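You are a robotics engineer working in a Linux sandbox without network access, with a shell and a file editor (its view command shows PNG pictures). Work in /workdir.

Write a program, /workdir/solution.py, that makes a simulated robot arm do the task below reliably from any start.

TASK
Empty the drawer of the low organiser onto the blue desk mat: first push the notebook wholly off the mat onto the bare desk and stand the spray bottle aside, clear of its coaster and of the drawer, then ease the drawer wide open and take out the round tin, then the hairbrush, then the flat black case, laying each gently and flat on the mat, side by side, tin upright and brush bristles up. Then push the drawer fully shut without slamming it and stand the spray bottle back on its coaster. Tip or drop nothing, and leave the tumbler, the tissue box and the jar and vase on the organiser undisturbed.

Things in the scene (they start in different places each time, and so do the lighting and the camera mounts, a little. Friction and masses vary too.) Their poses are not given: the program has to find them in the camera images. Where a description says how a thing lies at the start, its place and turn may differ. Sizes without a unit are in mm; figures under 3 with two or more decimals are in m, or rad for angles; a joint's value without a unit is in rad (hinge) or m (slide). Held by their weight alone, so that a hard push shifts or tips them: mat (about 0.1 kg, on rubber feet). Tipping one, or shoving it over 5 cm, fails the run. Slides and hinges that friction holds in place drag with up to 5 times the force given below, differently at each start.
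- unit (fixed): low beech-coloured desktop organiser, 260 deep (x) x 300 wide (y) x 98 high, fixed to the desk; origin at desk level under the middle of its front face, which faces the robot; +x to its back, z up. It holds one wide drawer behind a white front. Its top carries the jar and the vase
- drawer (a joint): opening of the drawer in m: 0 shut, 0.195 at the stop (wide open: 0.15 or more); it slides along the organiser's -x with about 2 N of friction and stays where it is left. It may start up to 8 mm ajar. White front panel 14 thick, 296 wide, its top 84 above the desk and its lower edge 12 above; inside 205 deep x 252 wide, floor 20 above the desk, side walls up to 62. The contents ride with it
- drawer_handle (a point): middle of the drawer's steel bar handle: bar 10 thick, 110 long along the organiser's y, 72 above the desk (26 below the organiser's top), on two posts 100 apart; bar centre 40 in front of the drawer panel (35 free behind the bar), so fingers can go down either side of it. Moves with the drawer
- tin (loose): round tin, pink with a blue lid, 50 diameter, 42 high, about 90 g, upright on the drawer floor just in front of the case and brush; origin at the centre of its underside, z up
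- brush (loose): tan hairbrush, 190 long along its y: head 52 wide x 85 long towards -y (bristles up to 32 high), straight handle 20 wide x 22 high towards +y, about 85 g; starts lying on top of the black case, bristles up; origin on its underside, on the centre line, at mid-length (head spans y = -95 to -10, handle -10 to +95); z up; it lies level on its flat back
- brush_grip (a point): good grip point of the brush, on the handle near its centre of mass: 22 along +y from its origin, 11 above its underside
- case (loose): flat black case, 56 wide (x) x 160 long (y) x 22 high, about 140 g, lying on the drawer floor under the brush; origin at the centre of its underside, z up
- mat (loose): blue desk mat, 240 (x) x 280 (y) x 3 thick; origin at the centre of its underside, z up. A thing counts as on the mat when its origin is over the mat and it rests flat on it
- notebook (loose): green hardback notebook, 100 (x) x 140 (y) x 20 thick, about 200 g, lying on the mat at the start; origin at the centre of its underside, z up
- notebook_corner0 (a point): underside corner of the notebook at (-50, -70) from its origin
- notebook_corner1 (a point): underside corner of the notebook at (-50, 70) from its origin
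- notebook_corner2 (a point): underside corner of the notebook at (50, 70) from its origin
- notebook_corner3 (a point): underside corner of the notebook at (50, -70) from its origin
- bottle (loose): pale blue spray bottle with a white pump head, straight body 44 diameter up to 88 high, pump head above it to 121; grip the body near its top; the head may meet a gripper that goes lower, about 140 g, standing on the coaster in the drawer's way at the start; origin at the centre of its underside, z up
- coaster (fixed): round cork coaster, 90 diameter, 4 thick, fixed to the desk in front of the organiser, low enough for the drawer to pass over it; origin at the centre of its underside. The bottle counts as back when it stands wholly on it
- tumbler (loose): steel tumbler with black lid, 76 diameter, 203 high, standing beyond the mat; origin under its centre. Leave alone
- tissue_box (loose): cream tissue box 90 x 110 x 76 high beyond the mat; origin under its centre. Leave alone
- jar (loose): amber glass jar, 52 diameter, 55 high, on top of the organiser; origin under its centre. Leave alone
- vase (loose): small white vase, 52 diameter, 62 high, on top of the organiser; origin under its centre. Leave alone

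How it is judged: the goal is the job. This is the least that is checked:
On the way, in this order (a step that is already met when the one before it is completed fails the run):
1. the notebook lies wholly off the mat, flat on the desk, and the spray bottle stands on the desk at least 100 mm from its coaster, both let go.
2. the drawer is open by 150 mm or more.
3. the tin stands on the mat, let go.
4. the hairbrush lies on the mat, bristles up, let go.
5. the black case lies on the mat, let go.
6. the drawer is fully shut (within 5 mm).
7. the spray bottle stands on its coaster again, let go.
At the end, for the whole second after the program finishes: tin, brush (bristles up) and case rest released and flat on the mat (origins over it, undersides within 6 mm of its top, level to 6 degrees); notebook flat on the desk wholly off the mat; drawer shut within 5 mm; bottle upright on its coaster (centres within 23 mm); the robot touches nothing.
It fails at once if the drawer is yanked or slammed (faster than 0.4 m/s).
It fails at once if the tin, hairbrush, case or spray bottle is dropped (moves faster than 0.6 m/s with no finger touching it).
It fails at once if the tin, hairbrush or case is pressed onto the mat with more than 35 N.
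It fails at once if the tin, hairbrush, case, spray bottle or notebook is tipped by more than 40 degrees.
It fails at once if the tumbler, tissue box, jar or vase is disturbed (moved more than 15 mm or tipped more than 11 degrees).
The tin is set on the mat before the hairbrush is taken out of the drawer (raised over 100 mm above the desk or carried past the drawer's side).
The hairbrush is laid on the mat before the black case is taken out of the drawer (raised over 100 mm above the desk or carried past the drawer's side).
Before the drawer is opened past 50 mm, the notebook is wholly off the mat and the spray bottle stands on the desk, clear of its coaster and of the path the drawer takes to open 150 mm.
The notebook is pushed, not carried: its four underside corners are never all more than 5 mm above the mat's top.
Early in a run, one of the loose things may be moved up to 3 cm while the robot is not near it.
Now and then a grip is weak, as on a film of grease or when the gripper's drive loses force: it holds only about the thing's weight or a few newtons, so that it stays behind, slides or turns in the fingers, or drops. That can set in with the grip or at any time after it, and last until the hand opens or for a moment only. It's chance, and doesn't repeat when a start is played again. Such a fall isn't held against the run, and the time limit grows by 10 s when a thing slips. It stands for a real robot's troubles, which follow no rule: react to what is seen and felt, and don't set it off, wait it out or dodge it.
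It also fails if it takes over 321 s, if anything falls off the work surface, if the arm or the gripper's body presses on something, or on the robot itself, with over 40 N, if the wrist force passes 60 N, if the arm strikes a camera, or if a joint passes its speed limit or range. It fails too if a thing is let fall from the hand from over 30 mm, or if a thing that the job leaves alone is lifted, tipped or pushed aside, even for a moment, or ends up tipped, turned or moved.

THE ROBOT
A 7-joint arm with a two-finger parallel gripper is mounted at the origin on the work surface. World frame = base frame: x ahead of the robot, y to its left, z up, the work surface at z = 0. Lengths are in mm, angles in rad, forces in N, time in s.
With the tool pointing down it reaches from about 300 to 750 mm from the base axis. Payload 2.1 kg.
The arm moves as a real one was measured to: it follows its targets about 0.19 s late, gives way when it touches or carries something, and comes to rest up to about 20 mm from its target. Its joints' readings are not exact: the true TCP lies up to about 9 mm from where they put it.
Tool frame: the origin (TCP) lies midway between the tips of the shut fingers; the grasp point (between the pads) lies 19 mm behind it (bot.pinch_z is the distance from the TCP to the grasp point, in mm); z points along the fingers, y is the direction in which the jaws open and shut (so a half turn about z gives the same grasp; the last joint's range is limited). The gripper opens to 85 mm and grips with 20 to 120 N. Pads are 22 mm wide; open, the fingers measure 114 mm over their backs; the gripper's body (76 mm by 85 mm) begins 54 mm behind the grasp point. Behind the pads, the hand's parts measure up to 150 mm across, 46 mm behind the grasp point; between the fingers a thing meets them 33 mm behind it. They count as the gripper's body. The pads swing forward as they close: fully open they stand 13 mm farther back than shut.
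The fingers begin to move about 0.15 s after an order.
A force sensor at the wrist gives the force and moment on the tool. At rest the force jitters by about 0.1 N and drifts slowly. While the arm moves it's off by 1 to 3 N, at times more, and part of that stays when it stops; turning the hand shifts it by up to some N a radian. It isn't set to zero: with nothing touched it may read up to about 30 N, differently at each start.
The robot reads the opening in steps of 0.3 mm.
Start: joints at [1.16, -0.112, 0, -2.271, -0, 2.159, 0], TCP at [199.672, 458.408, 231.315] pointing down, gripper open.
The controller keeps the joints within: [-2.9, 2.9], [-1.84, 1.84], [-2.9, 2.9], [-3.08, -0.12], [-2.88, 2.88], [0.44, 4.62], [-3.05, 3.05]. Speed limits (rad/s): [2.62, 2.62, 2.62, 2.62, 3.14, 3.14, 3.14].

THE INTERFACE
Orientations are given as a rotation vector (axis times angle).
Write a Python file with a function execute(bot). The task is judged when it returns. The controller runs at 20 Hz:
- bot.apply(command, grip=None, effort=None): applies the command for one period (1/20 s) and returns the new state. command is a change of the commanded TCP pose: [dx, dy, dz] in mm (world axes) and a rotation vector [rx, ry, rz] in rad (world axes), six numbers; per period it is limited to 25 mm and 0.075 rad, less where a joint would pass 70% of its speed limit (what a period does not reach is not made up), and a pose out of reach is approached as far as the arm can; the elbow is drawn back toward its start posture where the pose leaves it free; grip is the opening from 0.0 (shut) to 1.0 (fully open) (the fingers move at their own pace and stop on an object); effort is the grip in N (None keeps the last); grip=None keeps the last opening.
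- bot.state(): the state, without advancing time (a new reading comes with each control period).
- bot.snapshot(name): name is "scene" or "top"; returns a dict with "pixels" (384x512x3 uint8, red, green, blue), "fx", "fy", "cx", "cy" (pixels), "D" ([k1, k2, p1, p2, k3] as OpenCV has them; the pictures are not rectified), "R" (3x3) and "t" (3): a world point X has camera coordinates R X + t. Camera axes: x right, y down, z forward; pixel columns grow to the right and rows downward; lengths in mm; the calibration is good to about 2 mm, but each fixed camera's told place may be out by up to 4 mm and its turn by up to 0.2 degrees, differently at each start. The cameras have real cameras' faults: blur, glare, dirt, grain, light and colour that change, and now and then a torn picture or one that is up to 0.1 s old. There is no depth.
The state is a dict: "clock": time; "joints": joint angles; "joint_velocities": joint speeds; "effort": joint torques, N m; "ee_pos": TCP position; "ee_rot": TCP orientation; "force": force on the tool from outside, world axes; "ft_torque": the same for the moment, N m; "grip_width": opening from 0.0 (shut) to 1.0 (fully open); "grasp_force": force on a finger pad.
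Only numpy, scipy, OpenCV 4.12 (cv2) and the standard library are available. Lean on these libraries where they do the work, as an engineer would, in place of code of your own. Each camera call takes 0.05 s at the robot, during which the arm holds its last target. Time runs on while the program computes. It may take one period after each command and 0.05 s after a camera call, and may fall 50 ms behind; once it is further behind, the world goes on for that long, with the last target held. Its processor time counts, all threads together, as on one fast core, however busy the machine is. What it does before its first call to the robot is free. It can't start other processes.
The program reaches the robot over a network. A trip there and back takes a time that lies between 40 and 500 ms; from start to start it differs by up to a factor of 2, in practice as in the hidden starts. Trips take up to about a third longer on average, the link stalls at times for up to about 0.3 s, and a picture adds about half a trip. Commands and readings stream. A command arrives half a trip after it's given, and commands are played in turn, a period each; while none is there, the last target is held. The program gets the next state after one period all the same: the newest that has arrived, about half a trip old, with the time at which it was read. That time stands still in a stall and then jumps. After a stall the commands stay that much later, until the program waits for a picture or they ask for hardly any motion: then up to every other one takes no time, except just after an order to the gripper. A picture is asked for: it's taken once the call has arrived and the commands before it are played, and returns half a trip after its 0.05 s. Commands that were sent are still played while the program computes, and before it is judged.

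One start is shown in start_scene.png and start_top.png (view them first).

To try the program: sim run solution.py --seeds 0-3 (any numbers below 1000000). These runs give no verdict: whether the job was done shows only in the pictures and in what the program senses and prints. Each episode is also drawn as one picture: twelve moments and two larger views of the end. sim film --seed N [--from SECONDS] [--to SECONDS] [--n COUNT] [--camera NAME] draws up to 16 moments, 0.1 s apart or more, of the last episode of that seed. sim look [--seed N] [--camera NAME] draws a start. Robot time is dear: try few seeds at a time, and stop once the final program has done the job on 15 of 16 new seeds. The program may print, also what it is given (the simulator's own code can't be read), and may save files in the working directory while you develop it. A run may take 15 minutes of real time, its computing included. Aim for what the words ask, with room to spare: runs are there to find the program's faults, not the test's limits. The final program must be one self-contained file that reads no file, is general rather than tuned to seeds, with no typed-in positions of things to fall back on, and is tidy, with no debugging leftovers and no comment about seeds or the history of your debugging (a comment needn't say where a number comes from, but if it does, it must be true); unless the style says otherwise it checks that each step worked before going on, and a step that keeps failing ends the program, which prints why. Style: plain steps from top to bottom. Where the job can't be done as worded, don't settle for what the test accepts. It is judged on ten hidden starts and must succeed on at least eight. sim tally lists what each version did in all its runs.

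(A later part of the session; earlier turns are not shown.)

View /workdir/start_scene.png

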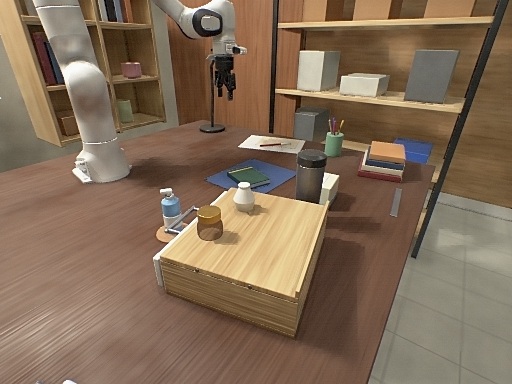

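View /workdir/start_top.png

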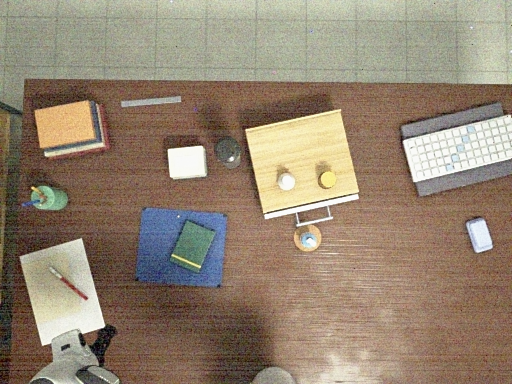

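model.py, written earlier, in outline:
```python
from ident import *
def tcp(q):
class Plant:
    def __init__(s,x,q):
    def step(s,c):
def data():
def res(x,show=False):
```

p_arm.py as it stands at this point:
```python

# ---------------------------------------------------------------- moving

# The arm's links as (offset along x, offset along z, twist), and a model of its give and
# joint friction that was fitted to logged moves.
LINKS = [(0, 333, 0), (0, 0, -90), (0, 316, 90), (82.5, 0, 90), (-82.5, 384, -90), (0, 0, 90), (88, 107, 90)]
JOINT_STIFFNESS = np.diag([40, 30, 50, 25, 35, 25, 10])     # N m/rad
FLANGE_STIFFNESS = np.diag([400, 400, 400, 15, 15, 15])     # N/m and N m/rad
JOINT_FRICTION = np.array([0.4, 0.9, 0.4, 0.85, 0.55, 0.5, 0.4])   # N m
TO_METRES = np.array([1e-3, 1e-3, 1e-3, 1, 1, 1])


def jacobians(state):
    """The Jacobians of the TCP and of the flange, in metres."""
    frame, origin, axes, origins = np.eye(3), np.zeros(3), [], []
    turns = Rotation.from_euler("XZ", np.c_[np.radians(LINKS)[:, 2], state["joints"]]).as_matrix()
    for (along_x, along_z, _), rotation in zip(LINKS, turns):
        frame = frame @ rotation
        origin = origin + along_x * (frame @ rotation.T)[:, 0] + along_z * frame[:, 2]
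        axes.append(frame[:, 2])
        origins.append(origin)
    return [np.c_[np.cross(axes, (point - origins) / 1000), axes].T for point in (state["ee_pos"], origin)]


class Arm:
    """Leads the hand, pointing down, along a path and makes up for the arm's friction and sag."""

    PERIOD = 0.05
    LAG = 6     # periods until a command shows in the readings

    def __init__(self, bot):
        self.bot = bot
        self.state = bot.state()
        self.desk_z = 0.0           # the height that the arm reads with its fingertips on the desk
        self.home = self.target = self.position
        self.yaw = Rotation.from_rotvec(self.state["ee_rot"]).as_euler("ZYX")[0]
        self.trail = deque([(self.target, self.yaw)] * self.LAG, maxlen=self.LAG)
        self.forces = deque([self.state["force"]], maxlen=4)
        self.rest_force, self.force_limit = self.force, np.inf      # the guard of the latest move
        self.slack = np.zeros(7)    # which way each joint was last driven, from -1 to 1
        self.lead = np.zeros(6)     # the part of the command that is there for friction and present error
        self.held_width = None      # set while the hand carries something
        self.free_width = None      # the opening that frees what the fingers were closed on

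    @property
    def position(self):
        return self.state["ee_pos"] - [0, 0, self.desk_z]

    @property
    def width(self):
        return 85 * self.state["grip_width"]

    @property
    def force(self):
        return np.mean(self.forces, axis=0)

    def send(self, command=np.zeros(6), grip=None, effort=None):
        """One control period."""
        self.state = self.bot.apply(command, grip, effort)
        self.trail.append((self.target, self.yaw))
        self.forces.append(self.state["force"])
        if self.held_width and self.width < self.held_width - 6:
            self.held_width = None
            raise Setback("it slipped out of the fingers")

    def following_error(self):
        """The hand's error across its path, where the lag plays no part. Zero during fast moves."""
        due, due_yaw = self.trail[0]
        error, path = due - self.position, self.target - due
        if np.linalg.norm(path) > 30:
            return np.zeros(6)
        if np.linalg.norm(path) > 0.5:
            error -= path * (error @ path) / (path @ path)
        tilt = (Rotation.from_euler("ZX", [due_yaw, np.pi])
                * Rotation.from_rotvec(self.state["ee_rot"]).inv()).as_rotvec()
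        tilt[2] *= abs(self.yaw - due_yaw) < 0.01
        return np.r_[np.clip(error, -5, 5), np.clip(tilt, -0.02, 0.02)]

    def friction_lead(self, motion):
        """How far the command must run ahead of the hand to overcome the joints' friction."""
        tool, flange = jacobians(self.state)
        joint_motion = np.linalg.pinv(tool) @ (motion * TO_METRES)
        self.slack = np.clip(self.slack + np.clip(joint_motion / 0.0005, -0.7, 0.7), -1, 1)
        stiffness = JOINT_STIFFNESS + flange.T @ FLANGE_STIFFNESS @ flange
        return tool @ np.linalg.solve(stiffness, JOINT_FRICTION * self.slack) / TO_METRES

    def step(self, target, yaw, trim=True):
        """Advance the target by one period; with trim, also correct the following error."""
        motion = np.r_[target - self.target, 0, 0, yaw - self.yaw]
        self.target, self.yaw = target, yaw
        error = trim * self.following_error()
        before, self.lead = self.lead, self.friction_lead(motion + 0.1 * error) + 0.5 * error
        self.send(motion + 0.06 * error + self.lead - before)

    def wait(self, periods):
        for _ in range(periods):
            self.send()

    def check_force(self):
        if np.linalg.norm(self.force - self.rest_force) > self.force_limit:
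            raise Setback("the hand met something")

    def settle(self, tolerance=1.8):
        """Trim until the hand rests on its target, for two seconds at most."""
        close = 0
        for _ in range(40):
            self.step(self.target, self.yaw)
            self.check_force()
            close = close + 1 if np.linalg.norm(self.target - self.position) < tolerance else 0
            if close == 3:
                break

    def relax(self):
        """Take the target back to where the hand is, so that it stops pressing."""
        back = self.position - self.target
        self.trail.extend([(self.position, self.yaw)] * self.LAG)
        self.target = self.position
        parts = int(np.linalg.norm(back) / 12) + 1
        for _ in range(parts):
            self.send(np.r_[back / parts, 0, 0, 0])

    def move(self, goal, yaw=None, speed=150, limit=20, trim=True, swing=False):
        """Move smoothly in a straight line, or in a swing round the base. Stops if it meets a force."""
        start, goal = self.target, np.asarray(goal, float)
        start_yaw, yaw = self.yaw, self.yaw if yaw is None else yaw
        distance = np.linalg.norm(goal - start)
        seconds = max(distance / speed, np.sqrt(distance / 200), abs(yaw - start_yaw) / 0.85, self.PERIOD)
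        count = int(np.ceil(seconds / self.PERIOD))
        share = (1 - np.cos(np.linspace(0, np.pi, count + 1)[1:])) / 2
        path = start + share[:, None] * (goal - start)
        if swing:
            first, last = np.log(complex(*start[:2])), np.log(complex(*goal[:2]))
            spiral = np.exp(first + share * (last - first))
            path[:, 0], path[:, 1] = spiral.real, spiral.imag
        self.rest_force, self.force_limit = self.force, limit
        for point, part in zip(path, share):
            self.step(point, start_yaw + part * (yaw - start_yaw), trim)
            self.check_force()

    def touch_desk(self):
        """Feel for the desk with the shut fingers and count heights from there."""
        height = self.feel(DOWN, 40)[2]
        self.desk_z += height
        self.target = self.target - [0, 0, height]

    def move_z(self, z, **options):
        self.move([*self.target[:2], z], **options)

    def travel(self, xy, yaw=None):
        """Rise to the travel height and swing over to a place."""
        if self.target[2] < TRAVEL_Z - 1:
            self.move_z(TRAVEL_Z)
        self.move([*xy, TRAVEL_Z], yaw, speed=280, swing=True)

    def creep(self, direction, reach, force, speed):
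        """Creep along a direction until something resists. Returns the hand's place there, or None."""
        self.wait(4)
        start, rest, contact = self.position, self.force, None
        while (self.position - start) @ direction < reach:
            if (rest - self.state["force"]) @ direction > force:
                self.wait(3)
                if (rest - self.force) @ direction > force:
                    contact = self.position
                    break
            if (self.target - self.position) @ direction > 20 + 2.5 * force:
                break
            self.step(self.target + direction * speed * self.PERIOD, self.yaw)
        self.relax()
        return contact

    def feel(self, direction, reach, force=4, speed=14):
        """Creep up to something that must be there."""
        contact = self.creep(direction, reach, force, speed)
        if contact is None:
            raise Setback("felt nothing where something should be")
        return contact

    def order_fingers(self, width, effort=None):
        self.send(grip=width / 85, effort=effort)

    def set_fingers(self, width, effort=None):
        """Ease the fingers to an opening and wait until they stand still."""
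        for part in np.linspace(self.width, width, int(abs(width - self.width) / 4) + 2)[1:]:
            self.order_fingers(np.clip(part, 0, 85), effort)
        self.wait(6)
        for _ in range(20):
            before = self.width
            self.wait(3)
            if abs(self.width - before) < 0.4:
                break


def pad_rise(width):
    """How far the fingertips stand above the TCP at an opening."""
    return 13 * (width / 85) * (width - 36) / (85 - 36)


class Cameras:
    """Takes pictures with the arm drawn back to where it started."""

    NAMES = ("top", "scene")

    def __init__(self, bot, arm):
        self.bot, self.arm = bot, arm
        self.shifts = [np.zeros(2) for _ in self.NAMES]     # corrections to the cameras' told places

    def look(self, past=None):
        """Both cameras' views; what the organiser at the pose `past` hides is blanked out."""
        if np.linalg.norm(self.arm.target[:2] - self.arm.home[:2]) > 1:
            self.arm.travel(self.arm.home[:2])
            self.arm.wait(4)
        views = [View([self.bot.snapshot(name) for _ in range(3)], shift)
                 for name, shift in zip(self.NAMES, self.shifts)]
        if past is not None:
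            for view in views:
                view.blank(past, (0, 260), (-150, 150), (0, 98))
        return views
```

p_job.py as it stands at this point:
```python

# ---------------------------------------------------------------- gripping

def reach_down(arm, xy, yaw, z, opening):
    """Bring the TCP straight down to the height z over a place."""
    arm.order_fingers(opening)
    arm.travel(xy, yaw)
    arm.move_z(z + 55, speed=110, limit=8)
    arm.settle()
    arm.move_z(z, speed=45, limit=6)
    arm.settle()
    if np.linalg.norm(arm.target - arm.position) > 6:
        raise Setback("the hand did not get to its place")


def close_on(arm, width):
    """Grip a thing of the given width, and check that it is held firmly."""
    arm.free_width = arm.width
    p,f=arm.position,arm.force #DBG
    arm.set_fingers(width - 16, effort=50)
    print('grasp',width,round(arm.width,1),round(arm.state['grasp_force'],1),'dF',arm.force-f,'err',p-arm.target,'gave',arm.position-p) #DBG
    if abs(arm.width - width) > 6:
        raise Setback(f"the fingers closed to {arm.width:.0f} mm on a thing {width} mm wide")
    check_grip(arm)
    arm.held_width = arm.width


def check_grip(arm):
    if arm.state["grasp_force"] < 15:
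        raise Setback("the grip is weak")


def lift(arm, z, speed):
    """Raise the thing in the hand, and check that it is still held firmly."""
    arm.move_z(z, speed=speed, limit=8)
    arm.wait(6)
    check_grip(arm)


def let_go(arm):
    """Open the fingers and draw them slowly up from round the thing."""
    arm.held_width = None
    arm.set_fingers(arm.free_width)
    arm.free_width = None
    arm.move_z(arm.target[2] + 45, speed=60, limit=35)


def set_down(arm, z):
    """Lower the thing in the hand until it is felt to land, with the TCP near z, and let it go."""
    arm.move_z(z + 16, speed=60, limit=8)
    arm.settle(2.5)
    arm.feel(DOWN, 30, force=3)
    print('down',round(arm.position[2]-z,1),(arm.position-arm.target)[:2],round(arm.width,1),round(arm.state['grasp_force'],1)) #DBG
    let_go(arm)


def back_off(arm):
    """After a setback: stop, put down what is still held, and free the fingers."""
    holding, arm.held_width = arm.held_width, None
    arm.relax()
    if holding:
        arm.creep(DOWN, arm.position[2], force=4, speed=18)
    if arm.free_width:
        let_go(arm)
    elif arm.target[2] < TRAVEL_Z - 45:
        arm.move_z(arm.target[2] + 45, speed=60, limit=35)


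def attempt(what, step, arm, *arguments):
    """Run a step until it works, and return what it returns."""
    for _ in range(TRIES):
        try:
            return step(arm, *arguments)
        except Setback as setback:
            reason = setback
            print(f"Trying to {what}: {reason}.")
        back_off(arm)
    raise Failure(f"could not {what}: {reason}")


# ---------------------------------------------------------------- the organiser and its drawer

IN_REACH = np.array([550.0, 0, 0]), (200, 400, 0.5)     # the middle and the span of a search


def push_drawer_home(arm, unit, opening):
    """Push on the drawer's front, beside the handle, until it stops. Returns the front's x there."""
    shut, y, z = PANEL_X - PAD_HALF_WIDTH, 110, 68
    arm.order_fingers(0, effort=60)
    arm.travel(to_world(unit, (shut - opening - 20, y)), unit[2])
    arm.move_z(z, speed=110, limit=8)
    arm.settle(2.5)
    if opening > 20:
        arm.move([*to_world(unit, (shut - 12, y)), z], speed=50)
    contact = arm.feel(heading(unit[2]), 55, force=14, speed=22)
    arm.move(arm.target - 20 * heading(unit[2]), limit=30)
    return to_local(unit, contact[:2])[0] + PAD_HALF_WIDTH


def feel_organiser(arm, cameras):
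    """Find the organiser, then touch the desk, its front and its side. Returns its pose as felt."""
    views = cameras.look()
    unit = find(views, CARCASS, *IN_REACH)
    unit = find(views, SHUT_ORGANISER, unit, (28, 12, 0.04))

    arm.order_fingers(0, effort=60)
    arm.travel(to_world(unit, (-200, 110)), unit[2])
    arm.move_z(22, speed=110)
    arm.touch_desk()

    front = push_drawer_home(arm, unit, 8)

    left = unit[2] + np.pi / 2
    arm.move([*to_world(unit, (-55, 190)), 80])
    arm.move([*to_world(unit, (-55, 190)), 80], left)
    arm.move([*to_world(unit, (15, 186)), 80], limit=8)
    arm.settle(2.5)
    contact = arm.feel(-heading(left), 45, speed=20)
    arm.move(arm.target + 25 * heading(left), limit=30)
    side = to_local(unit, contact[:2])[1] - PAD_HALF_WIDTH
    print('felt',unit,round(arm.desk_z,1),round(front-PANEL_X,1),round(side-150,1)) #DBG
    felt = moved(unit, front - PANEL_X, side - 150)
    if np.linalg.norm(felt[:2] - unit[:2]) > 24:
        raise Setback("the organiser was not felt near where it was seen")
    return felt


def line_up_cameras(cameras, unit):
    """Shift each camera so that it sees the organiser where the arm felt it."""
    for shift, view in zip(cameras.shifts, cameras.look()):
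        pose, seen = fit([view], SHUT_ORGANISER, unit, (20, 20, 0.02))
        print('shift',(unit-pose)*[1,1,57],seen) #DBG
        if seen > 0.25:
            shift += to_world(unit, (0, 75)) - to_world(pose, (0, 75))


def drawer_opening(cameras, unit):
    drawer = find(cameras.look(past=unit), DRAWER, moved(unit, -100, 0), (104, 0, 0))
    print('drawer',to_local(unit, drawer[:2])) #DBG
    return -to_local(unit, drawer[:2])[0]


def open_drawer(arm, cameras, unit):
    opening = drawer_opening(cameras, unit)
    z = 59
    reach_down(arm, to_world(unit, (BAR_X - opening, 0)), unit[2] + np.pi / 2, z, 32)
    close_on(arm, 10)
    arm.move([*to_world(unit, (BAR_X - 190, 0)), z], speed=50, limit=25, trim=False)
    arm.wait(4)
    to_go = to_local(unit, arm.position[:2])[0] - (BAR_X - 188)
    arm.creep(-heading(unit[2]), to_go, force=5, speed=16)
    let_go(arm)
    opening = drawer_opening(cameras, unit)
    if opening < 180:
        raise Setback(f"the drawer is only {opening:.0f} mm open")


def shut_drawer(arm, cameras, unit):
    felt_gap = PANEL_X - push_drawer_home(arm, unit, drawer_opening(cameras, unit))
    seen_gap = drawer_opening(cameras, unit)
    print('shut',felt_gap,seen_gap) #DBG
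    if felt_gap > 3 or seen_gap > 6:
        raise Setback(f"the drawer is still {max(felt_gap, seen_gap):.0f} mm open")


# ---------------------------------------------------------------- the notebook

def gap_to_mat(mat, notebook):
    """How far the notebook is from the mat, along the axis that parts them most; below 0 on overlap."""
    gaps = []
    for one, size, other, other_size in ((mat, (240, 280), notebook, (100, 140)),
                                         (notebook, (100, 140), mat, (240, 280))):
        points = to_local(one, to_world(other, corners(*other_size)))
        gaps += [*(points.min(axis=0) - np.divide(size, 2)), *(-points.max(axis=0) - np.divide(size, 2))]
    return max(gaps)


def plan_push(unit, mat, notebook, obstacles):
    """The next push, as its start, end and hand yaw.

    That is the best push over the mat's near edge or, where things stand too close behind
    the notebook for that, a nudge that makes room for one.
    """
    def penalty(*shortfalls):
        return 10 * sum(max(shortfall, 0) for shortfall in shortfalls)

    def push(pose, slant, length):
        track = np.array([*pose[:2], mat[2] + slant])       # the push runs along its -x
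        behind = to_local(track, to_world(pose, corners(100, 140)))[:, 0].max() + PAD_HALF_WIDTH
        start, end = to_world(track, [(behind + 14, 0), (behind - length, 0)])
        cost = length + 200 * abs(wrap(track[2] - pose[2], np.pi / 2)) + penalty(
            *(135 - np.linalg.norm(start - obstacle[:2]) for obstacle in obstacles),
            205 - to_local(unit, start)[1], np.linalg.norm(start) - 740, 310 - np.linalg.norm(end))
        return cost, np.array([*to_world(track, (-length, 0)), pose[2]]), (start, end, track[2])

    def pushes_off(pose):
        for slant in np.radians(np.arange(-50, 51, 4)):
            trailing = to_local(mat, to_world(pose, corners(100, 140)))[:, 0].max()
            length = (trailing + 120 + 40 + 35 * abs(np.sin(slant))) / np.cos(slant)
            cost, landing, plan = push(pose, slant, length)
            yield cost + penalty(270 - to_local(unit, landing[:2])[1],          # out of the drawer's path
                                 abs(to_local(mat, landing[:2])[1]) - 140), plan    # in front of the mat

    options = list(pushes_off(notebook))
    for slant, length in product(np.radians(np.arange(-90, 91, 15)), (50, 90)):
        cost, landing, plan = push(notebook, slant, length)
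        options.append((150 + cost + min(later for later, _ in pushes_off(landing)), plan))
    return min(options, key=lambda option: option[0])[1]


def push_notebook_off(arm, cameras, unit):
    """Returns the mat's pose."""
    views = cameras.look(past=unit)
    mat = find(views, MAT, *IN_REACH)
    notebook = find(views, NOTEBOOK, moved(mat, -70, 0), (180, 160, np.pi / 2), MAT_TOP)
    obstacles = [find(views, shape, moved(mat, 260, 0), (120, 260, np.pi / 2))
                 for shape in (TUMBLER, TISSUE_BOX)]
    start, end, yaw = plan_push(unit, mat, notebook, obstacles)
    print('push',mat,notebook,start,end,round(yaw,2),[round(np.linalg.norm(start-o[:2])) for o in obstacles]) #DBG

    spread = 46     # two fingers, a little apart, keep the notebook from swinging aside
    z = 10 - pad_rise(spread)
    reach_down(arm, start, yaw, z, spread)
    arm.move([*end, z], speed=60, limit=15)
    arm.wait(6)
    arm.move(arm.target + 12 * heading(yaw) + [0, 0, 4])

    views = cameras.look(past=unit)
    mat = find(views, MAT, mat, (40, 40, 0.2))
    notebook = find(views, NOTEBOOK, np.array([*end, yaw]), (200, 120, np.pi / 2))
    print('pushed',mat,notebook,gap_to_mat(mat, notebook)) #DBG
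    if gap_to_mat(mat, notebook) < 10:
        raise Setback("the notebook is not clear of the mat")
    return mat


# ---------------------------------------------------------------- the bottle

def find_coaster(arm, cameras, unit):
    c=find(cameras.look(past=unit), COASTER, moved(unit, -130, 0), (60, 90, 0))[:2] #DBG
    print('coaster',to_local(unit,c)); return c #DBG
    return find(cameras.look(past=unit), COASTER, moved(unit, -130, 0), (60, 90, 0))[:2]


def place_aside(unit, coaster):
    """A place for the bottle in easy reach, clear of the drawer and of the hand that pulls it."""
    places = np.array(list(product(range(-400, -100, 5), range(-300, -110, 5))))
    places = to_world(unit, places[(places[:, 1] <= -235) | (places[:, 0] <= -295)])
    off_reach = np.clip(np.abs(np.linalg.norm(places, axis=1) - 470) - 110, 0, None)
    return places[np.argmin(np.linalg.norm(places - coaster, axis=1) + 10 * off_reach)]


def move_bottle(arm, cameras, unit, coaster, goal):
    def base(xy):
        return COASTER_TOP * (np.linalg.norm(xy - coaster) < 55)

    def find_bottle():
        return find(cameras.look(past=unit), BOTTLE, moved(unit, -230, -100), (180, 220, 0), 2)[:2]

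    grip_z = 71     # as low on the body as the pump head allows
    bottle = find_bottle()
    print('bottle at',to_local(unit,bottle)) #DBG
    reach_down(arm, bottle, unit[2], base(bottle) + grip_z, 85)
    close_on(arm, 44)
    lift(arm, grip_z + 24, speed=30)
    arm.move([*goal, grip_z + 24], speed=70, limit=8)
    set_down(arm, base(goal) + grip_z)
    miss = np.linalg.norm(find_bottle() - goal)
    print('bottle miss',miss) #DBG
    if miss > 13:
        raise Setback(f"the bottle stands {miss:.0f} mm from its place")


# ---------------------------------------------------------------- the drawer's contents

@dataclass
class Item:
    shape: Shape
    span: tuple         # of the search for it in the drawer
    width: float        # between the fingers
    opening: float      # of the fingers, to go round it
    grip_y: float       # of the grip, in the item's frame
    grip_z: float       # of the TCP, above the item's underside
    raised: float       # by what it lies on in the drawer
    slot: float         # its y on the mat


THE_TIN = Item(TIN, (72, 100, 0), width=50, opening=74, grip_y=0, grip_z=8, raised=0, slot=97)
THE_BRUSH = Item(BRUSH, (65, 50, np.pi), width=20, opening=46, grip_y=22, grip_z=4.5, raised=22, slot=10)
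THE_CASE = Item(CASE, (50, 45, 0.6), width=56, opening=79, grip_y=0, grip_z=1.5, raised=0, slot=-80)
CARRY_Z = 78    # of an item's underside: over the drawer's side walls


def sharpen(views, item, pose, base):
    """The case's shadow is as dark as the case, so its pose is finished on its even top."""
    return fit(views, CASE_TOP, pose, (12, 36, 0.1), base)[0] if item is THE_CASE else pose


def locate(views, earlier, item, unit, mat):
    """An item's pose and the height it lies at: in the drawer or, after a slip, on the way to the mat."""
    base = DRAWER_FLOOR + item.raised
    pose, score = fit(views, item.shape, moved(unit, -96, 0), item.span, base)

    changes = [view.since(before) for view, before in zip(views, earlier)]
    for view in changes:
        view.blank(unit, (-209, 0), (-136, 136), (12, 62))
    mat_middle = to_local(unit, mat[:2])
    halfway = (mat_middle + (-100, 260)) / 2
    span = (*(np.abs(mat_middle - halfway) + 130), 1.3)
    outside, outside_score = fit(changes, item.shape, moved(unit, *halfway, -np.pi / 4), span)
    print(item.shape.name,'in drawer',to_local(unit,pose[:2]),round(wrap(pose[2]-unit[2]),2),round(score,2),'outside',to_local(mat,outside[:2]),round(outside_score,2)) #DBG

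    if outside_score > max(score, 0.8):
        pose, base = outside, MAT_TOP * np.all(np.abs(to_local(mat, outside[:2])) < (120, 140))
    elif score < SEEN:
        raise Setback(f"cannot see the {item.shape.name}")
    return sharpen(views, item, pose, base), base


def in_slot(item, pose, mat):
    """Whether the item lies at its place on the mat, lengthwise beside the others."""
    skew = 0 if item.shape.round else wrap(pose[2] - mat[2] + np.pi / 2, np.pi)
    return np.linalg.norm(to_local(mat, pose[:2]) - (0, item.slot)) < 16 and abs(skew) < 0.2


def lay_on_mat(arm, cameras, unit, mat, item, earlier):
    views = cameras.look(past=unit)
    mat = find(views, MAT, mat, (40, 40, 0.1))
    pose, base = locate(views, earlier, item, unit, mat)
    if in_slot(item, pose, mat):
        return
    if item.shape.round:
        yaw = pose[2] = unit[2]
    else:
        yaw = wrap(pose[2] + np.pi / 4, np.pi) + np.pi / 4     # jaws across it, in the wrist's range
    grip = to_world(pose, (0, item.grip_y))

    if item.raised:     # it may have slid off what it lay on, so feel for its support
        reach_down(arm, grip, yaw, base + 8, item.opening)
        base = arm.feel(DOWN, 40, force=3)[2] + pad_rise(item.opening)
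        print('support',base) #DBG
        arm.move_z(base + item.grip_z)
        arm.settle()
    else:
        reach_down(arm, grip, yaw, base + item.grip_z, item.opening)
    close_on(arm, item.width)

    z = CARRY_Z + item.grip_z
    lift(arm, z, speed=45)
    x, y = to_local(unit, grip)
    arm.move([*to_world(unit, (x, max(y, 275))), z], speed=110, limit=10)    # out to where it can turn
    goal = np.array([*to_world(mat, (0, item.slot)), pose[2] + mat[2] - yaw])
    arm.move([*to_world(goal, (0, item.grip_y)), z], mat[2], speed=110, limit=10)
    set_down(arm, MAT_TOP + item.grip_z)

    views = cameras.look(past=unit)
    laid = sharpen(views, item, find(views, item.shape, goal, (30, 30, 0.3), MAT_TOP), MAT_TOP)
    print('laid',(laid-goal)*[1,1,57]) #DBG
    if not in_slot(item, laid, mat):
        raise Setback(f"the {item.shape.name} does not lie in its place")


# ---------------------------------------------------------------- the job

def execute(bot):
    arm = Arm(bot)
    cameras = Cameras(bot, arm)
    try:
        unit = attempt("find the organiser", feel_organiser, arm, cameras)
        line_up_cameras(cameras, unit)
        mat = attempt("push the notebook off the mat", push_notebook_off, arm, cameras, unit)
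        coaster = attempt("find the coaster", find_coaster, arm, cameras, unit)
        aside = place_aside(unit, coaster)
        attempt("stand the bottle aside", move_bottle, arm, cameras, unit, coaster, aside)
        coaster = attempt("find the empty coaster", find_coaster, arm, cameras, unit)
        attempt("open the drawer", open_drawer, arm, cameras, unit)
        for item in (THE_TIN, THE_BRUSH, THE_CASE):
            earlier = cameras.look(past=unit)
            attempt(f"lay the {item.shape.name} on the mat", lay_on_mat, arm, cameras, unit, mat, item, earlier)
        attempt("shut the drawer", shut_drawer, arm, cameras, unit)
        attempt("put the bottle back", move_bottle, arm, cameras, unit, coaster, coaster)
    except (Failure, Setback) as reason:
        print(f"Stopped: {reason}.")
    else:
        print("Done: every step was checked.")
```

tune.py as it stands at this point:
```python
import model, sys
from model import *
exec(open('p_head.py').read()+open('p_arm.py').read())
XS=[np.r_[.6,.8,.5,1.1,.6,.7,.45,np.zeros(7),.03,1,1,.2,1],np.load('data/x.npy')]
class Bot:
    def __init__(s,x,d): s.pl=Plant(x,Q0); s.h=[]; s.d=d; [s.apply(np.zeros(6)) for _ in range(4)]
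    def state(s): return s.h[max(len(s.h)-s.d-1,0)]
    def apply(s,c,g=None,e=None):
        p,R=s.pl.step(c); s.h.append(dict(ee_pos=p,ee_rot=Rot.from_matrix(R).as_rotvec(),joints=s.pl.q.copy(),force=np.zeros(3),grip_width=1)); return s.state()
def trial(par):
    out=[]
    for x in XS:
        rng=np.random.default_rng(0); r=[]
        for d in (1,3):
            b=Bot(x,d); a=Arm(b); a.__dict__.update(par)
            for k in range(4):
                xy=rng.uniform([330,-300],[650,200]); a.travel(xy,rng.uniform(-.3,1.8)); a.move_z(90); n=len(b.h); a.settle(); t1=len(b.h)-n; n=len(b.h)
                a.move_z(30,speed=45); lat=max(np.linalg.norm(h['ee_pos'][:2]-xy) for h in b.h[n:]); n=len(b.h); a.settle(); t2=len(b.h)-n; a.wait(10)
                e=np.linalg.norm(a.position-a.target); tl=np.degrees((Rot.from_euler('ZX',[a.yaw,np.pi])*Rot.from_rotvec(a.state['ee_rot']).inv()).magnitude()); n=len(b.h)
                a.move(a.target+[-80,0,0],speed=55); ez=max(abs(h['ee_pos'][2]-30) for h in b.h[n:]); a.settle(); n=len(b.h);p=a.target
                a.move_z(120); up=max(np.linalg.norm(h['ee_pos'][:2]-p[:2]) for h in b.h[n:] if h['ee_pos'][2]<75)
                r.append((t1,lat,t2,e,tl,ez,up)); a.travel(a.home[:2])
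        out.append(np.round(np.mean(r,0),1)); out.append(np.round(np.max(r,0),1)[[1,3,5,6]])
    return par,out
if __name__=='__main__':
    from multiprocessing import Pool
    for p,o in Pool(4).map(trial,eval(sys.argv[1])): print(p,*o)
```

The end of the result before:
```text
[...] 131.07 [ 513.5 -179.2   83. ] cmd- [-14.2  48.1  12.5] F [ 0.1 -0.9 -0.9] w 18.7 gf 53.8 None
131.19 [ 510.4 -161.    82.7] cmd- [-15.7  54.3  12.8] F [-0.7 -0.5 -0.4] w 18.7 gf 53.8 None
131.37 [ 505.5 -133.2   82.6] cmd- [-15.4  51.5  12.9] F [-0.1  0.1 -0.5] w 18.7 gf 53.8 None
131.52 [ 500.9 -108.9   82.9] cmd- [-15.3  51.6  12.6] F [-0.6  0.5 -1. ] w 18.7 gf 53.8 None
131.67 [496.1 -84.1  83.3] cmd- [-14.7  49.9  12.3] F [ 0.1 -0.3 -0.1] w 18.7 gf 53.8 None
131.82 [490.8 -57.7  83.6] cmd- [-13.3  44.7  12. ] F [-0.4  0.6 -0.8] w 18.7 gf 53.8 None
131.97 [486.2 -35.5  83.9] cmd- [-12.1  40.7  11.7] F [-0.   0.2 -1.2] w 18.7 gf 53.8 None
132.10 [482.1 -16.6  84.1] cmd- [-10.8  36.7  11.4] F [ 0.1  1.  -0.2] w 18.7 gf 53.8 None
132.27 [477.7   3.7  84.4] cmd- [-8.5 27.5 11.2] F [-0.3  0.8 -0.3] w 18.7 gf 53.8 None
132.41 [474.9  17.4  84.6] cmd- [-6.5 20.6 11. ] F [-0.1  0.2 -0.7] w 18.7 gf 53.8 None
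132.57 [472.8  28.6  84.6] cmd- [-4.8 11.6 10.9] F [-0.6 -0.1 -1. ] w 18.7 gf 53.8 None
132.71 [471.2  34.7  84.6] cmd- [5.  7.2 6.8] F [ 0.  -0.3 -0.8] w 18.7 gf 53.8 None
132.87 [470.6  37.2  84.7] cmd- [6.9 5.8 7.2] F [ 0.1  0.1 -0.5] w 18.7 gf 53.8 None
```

```bash
cd /workdir; cat > clip.py <<'E'
import pickle,numpy as np,sys
for n in sys.argv[1:]:
    log,_,_=pickle.load(open(f'data/run{n}.pkl','rb')); C=np.array([l[0] for l in log]); d=np.linalg.norm(C[:,:3],axis=1); r=np.linalg.norm(C[:,3:],axis=1)
    print(n,'over25',(d>25).sum(),'max',d.max().round(1),'lost',(d-25).clip(0).sum().round(1),'rot over',(r>.075).sum(),r.max().round(3),[round(log[i][2]['clock'],1) for i in np.where(d>25)[0]][:30],np.abs([l[2]['joint_velocities'] for l in log]).max(0).round(2), 'q',np.min([l[2]['joints'] for l in log],0).round(2),np.max([l[2]['joints'] for l in log],0).round(2))
E
python3 clip.py 1 2 3 11
cat > refit.py <<'E'
import model
from model import *
model.TL=.2804
def segs():
    out=[]
    for n,wins in {1:[(32,34.5),(47.5,50.2),(55,57.5),(90.5,93.2),(101,104.3),(143,145.8),(186,189.3)],11:[(50,53),(104,108.7),(150.5,153.2)],2:[(96,99.3),(152,155),(195,198.3)]}.items():
        log,_,_=pickle.load(open(f'data/run{n}.pkl','rb')); T=np.array([l[2]['clock'] for l in log])
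        for a,b in wins:
            i,j=np.searchsorted(T,[a-1.5,b]); out.append((np.array([l[0] for l in log[i:j]]),[l[2] for l in log[i:j+3]]))
    return out
S=segs()
def one(x,k,off):
    c,st=S[k]; pl=Plant(x,st[2]['joints']); pl.v=st[2]['joint_velocities'].copy(); c=c.copy(); c[0]+=off
    o=[pl.step(v) for v in c]; P=np.array([a for a,_ in o]); M=np.array([s['ee_pos'] for s in st[2:2+len(c)]])
    Rr=(Rot.from_matrix([b for _,b in o])*Rot.from_rotvec([s['ee_rot'] for s in st[2:2+len(c)]]).inv()).as_rotvec()
    w=1/(1+np.linalg.norm(np.gradient(M,axis=0),axis=1)[:,None]*.7); return np.c_[P-M,Rr*200][20:],w[20:]
def offs(x):
    O=[]
    for k in range(len(S)):
        o=np.zeros(6)
        for it in range(3):
            e,w=one(x,k,o); o-=(e*w**2).sum(0)/(w**2).sum()*[1,1,1,.005,.005,.005]
        O.append(o)
    return O
def res(a):
    x,O=a; r=[]
    for k in range(len(S)):
        e,w=one(x,k,O[k]); r.append((e-(e*w**2).sum(0)/(w**2).sum())*w)
    return np.vstack(r)
if __name__=='__main__':
    from multiprocessing import Pool
    best=[]
    for x0 in (np.r_[.4,.9,.4,.85,.55,.5,.4,np.zeros(7),.03,1,1,.2,1],np.load('data/x.npy')):
        O=offs(x0); print(res((x0,O)).std(0)); idx=np.r_[0:7,15:19]
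        def X(y): x=x0.copy(); x[idx]=y; return x
        with Pool(4) as pool:
            def jf(y):
                rs=pool.map(res,[(X(y),O)]+[(X(y+.03*e),O) for e in np.eye(len(y))]); return np.array([(r-rs[0]).ravel() for r in rs[1:]]).T/.03
            f=least_squares(lambda y:res((X(y),O)).ravel(),x0[idx],jf,loss='soft_l1',max_nfev=12,bounds=(.01,np.inf))
        print(X(f.x),res((X(f.x),O)).std(0)); best.append(X(f.x))
    np.save('data/x2.npy',best)
E
export OMP_NUM_THREADS=1 OPENBLAS_NUM_THREADS=1; time python3 refit.py
```

```text
1 over25 25 max 26.4 lost 12.2 rot over 0 0.068 [45.2, 45.2, 62.0, 62.1, 62.1, 62.2, 62.2, 62.3, 62.3, 62.4, 88.6, 164.6, 164.6, 181.9, 181.9, 182.0, 182.0, 182.1, 182.1, 182.2, 182.2, 182.3, 182.3, 200.7, 200.7] [0.68 0.73 0.62 0.79 0.35 0.83 1.99] q [-0.8  -0.42 -0.57 -2.8  -0.22  2.15 -2.24] [ 1.16  0.49  0.72 -1.91  0.11  2.88  1.27]
2 over25 5 max 25.7 lost 2.1 rot over 0 0.067 [66.6, 66.7, 191.0, 191.1, 191.1] [0.61 0.72 0.54 0.89 0.23 0.7  1.81] q [-0.61 -0.29 -0.54 -2.64 -0.15  2.07 -1.88] [ 1.16  0.67  0.71 -1.62  0.11  2.79  1.21]
3 over25 41 max 27.4 lost 34.5 rot over 0 0.07 [66.5, 66.6, 66.6, 66.7, 66.7, 66.7, 66.8, 66.8, 66.9, 67.0, 67.0, 67.1, 67.1, 67.2, 67.2, 67.3, 90.4, 90.5, 90.5, 90.6, 98.0, 98.1, 179.1, 179.2, 179.2, 197.5, 197.5, 197.6, 197.6, 197.7] [0.67 0.65 0.56 0.69 0.35 0.75 1.95] q [-0.91 -0.29 -0.58 -2.67 -0.18  2.08 -2.54] [ 1.16  0.56  0.65 -1.73  0.14  2.83  1.35]
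11 over25 26 max 26.8 lost 13.4 rot over 0 0.067 [48.2, 48.2, 65.7, 65.7, 65.8, 65.8, 65.9, 66.0, 66.0, 66.0, 66.1, 87.3, 87.3, 94.1, 94.1, 173.2, 190.6, 190.7, 190.7, 190.7, 190.7, 190.9, 190.9, 191.0, 191.0, 191.1] [0.7  0.81 0.6  0.72 0.4  0.92 1.96] q [-0.81 -0.54 -0.54 -2.91 -0.23  2.14 -2.38] [ 1.16  0.52  0.7  -1.9   0.12  2.92  1.1 ]
[1.291 1.539 2.029 0.75  0.636 0.709]
[0.158 0.306 0.262 0.289 0.205 0.216 0.147 0.    0.    0.    0.    0.    0.    0.    0.03  0.368 0.746 0.159 0.322] [0.849 1.184 1.074 0.642 0.486 0.513]
[0.873 1.274 1.117 0.673 0.462 0.529]
[ 0.153  0.295  0.246  0.264  0.193  0.207  0.139  0.059 -0.425 -0.201  0.063  0.008  0.002  0.029  0.027  0.357  0.743  0.153  0.308] [0.825 1.131 1.079 0.642 0.453 0.516]

real	8m28.771s
user	23m51.126s
sys	0m0.731s
```

```bash
cd /workdir; python3 - <<'E'
s=open('p_arm.py').read()
a=s.index('        start, goal = self.target, np.asarray'); b=s.index('        self.rest_force, self.force_limit = self.force, limit')
s=s[:a]+'''        start, goal = self.target, np.asarray(goal, float)
        start_yaw, yaw = self.yaw, self.yaw if yaw is None else yaw
        first, last = np.log(complex(*start[:2])), np.log(complex(*goal[:2]))   # log radius and bearing

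        def path(shares):
            points = start + shares[:, None] * (goal - start)
            if swing:
                spiral = np.exp(first + shares * (last - first))
                points[:, 0], points[:, 1] = spiral.real, spiral.imag
            return points

        length = np.linalg.norm(np.diff(path(np.linspace(0, 1, 9)), axis=0), axis=1).sum()
        wrist_turn = abs(yaw - start_yaw - (last - first).imag)
        seconds = max(length / speed, np.sqrt(length / 200), abs(yaw - start_yaw) / 0.85, wrist_turn / 1.25)
        shares = (1 - np.cos(np.linspace(0, np.pi, int(seconds / self.PERIOD) + 2)[1:])) / 2
'''+s[b:]
s=s.replace("for point, part in zip(path, share):\n            self.step(point, start_yaw + part *","for point, share in zip(path(shares), shares):\n            self.step(point, start_yaw + share *")
s=s.replace('''        start, rest, contact = self.position, self.force, None
        while (self.position - start) @ direction < reach:
''','''        start, rest, contact = self.position, self.force, None
        give = 20 + 2.5 * force     # how far the target may get ahead of a hand that is held up
        for _ in range(int((reach + give) / (speed * self.PERIOD))):
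            if (self.position - start) @ direction >= reach:
                break
''').replace('''            if (self.target - self.position) @ direction > 20 + 2.5 * force:
                break
''','')
open('p_arm.py','w').write(s)
s=open('p_job.py').read()
s=s.replace('''    if opening > 20:
        arm.move([*to_world(unit, (shut - 12, y)), z], speed=50)
    contact = arm.feel(heading(unit[2]), 55, force=14, speed=22)
''','''    if opening > 20:
        arm.move([*to_world(unit, (shut - 12, y)), z], speed=50, limit=25, trim=False)
        contact = arm.feel(heading(unit[2]), 55, force=7, speed=20)     # on top of the drawer's drag
    else:
        contact = arm.feel(heading(unit[2]), 55, force=14, speed=20)    # more than it can drag
''').replace("    arm.wait(4)\n    to_go","    arm.wait(8)\n    to_go").replace("BAR_X - 188)","BAR_X - 189)")
open('p_job.py','w').write(s)

s=open('tune.py').read()
s=s.replace("exec(open('p_head.py').read()+open('p_arm.py').read())","""model.TL=.2804
src=open('p_arm.py').read().replace('self.friction_lead(motion + 0.1 * error) + 0.5 * error','self.FF*self.friction_lead(motion + self.KF * error) + self.KP * error').replace('0.06 * error','self.KI * error').replace('JOINT_FRICTION * self.slack','FR * self.slack')
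FR=np.array([.45,.85,.72,.8,.57,.6,.42])
exec(open('p_head.py').read()+src)""")
s=s.replace("XS=[np.r_[.6,.8,.5,1.1,.6,.7,.45,np.zeros(7),.03,1,1,.2,1],np.load('data/x.npy')]","XS=list(np.load('data/x2.npy'))[1:]").replace("for d in (1,3)","for d in (1,2,3)").replace("a.move_z(90)","a.move_z(85,speed=110)")
s=s.replace("a.move(a.target+[-80,0,0]","[a.step(a.target+[0,0,-.7],a.yaw) for _ in range(22)]; cr=max(np.linalg.norm(h['ee_pos'][:2]-xy) for h in b.h[n:]); a.move_z(30); a.settle(); n=len(b.h); a.move(a.target+[-80,0,0]").replace("a.move_z(120); up","a.move_z(90,speed=50); up").replace("ez,up))","ez,up,cr))").replace("[[1,3,5,6]]","[[1,3,5,6,7]]")
open('tune.py','w').write(s)
E
export OMP_NUM_THREADS=1 OPENBLAS_NUM_THREADS=1; time python3 tune.py "[dict(FF=f,KF=k,KP=p,KI=i) for f in (.7,.85,1) for k in (.03,.1) for p in (.3,.7) for i in (.03,.06)]"
```

```text
{'FF': 0.7, 'KF': 0.03, 'KP': 0.3, 'KI': 0.03} [29.   2.9 12.8  1.3  0.3  2.5  2.1  1.5] [5.5 1.8 2.9 2.8 2.5]
{'FF': 0.7, 'KF': 0.03, 'KP': 0.3, 'KI': 0.06} [28.7  2.8 12.   1.5  0.3  2.3  2.   1.4] [4.7 1.9 2.9 3.  1.9]
{'FF': 0.7, 'KF': 0.03, 'KP': 0.7, 'KI': 0.03} [27.3  2.6 13.3  1.5  0.3  2.4  1.8  1.5] [4.8 2.  2.9 2.4 1.9]
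{'FF': 0.7, 'KF': 0.03, 'KP': 0.7, 'KI': 0.06} [27.8  2.6  9.6  1.6  0.3  2.4  2.   1.6] [4.  2.8 3.1 3.4 2.2]
{'FF': 0.7, 'KF': 0.1, 'KP': 0.3, 'KI': 0.03} [28.5  2.7 13.4  1.2  0.3  2.5  1.9  1.5] [5.7 1.9 3.  2.8 2.3]
{'FF': 0.7, 'KF': 0.1, 'KP': 0.3, 'KI': 0.06} [27.5  2.6 12.2  1.6  0.3  2.3  1.8  1.5] [4.  2.3 2.9 2.5 2.2]
{'FF': 0.7, 'KF': 0.1, 'KP': 0.7, 'KI': 0.03} [28.2  2.6 13.2  1.7  0.3  2.4  1.6  1.7] [4.7 3.5 3.2 2.4 3.1]
{'FF': 0.7, 'KF': 0.1, 'KP': 0.7, 'KI': 0.06} [29.   2.5 11.2  1.8  0.3  2.4  1.4  1.7] [4.1 2.6 2.9 2.4 2.4]
{'FF': 0.85, 'KF': 0.03, 'KP': 0.3, 'KI': 0.03} [29.8  2.8 13.   1.6  0.3  2.5  1.8  1.9] [5.7 2.3 2.9 2.9 2.3]
{'FF': 0.85, 'KF': 0.03, 'KP': 0.3, 'KI': 0.06} [30.7  2.7 10.2  1.8  0.3  2.4  1.6  1.8] [4.8 2.5 3.1 2.9 2.2]
{'FF': 0.85, 'KF': 0.03, 'KP': 0.7, 'KI': 0.03} [25.8  2.6 13.6  1.9  0.4  2.3  1.8  1.9] [4.8 2.8 3.  2.8 2.7]
{'FF': 0.85, 'KF': 0.03, 'KP': 0.7, 'KI': 0.06} [25.1  2.4 10.1  2.2  0.3  2.5  1.8  2. ] [4.1 3.5 3.4 2.9 2.7]
{'FF': 0.85, 'KF': 0.1, 'KP': 0.3, 'KI': 0.03} [29.8  2.7 11.3  1.7  0.4  2.5  1.6  1.8] [5.8 3.5 3.2 2.3 2.3]
{'FF': 0.85, 'KF': 0.1, 'KP': 0.3, 'KI': 0.06} [28.6  2.7 11.1  1.9  0.3  2.5  1.6  1.8] [4.7 2.6 3.  2.5 2.4]
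{'FF': 0.85, 'KF': 0.1, 'KP': 0.7, 'KI': 0.03} [24.6  2.5 12.8  1.9  0.4  2.3  1.5  1.8] [4.7 2.3 3.2 2.1 2.3]
{'FF': 0.85, 'KF': 0.1, 'KP': 0.7, 'KI': 0.06} [23.4  2.4 11.1  2.4  0.3  2.4  1.7  2.2] [4.4 4.  3.4 3.7 3.6]
{'FF': 1, 'KF': 0.03, 'KP': 0.3, 'KI': 0.03} [27.8  2.7 12.2  2.2  0.4  2.4  2.   2.4] [5.8 2.9 3.  3.6 3.1]
{'FF': 1, 'KF': 0.03, 'KP': 0.3, 'KI': 0.06} [26.2  2.7 14.1  2.2  0.3  2.5  1.6  2.3] [4.9 3.3 3.2 2.7 3. ]
{'FF': 1, 'KF': 0.03, 'KP': 0.7, 'KI': 0.03} [25.4  2.4 11.8  2.4  0.4  2.4  2.   2.5] [4.8 3.5 3.3 3.4 3.5]
{'FF': 1, 'KF': 0.03, 'KP': 0.7, 'KI': 0.06} [24.1  2.3  9.8  2.7  0.3  2.4  2.   2.5] [4.5 4.2 3.4 4.2 3.6]
{'FF': 1, 'KF': 0.1, 'KP': 0.3, 'KI': 0.03} [26.2  2.6 11.4  2.   0.4  2.4  1.7  2.1] [5.7 2.9 2.9 2.8 3. ]
{'FF': 1, 'KF': 0.1, 'KP': 0.3, 'KI': 0.06} [23.6  2.6  9.7  2.5  0.3  2.5  1.7  2.2] [5.  4.2 3.1 2.5 4. ]
{'FF': 1, 'KF': 0.1, 'KP': 0.7, 'KI': 0.03} [23.5  2.3 10.8  2.3  0.4  2.3  1.9  2.2] [4.6 3.  3.4 4.2 3. ]
{'FF': 1, 'KF': 0.1, 'KP': 0.7, 'KI': 0.06} [19.9  2.3 11.3  2.7  0.3  2.   1.7  2.4] [4.3 4.2 2.6 4.7 3.4]

real	2m4.297s
user	7m47.384s
sys	0m0.786s
```

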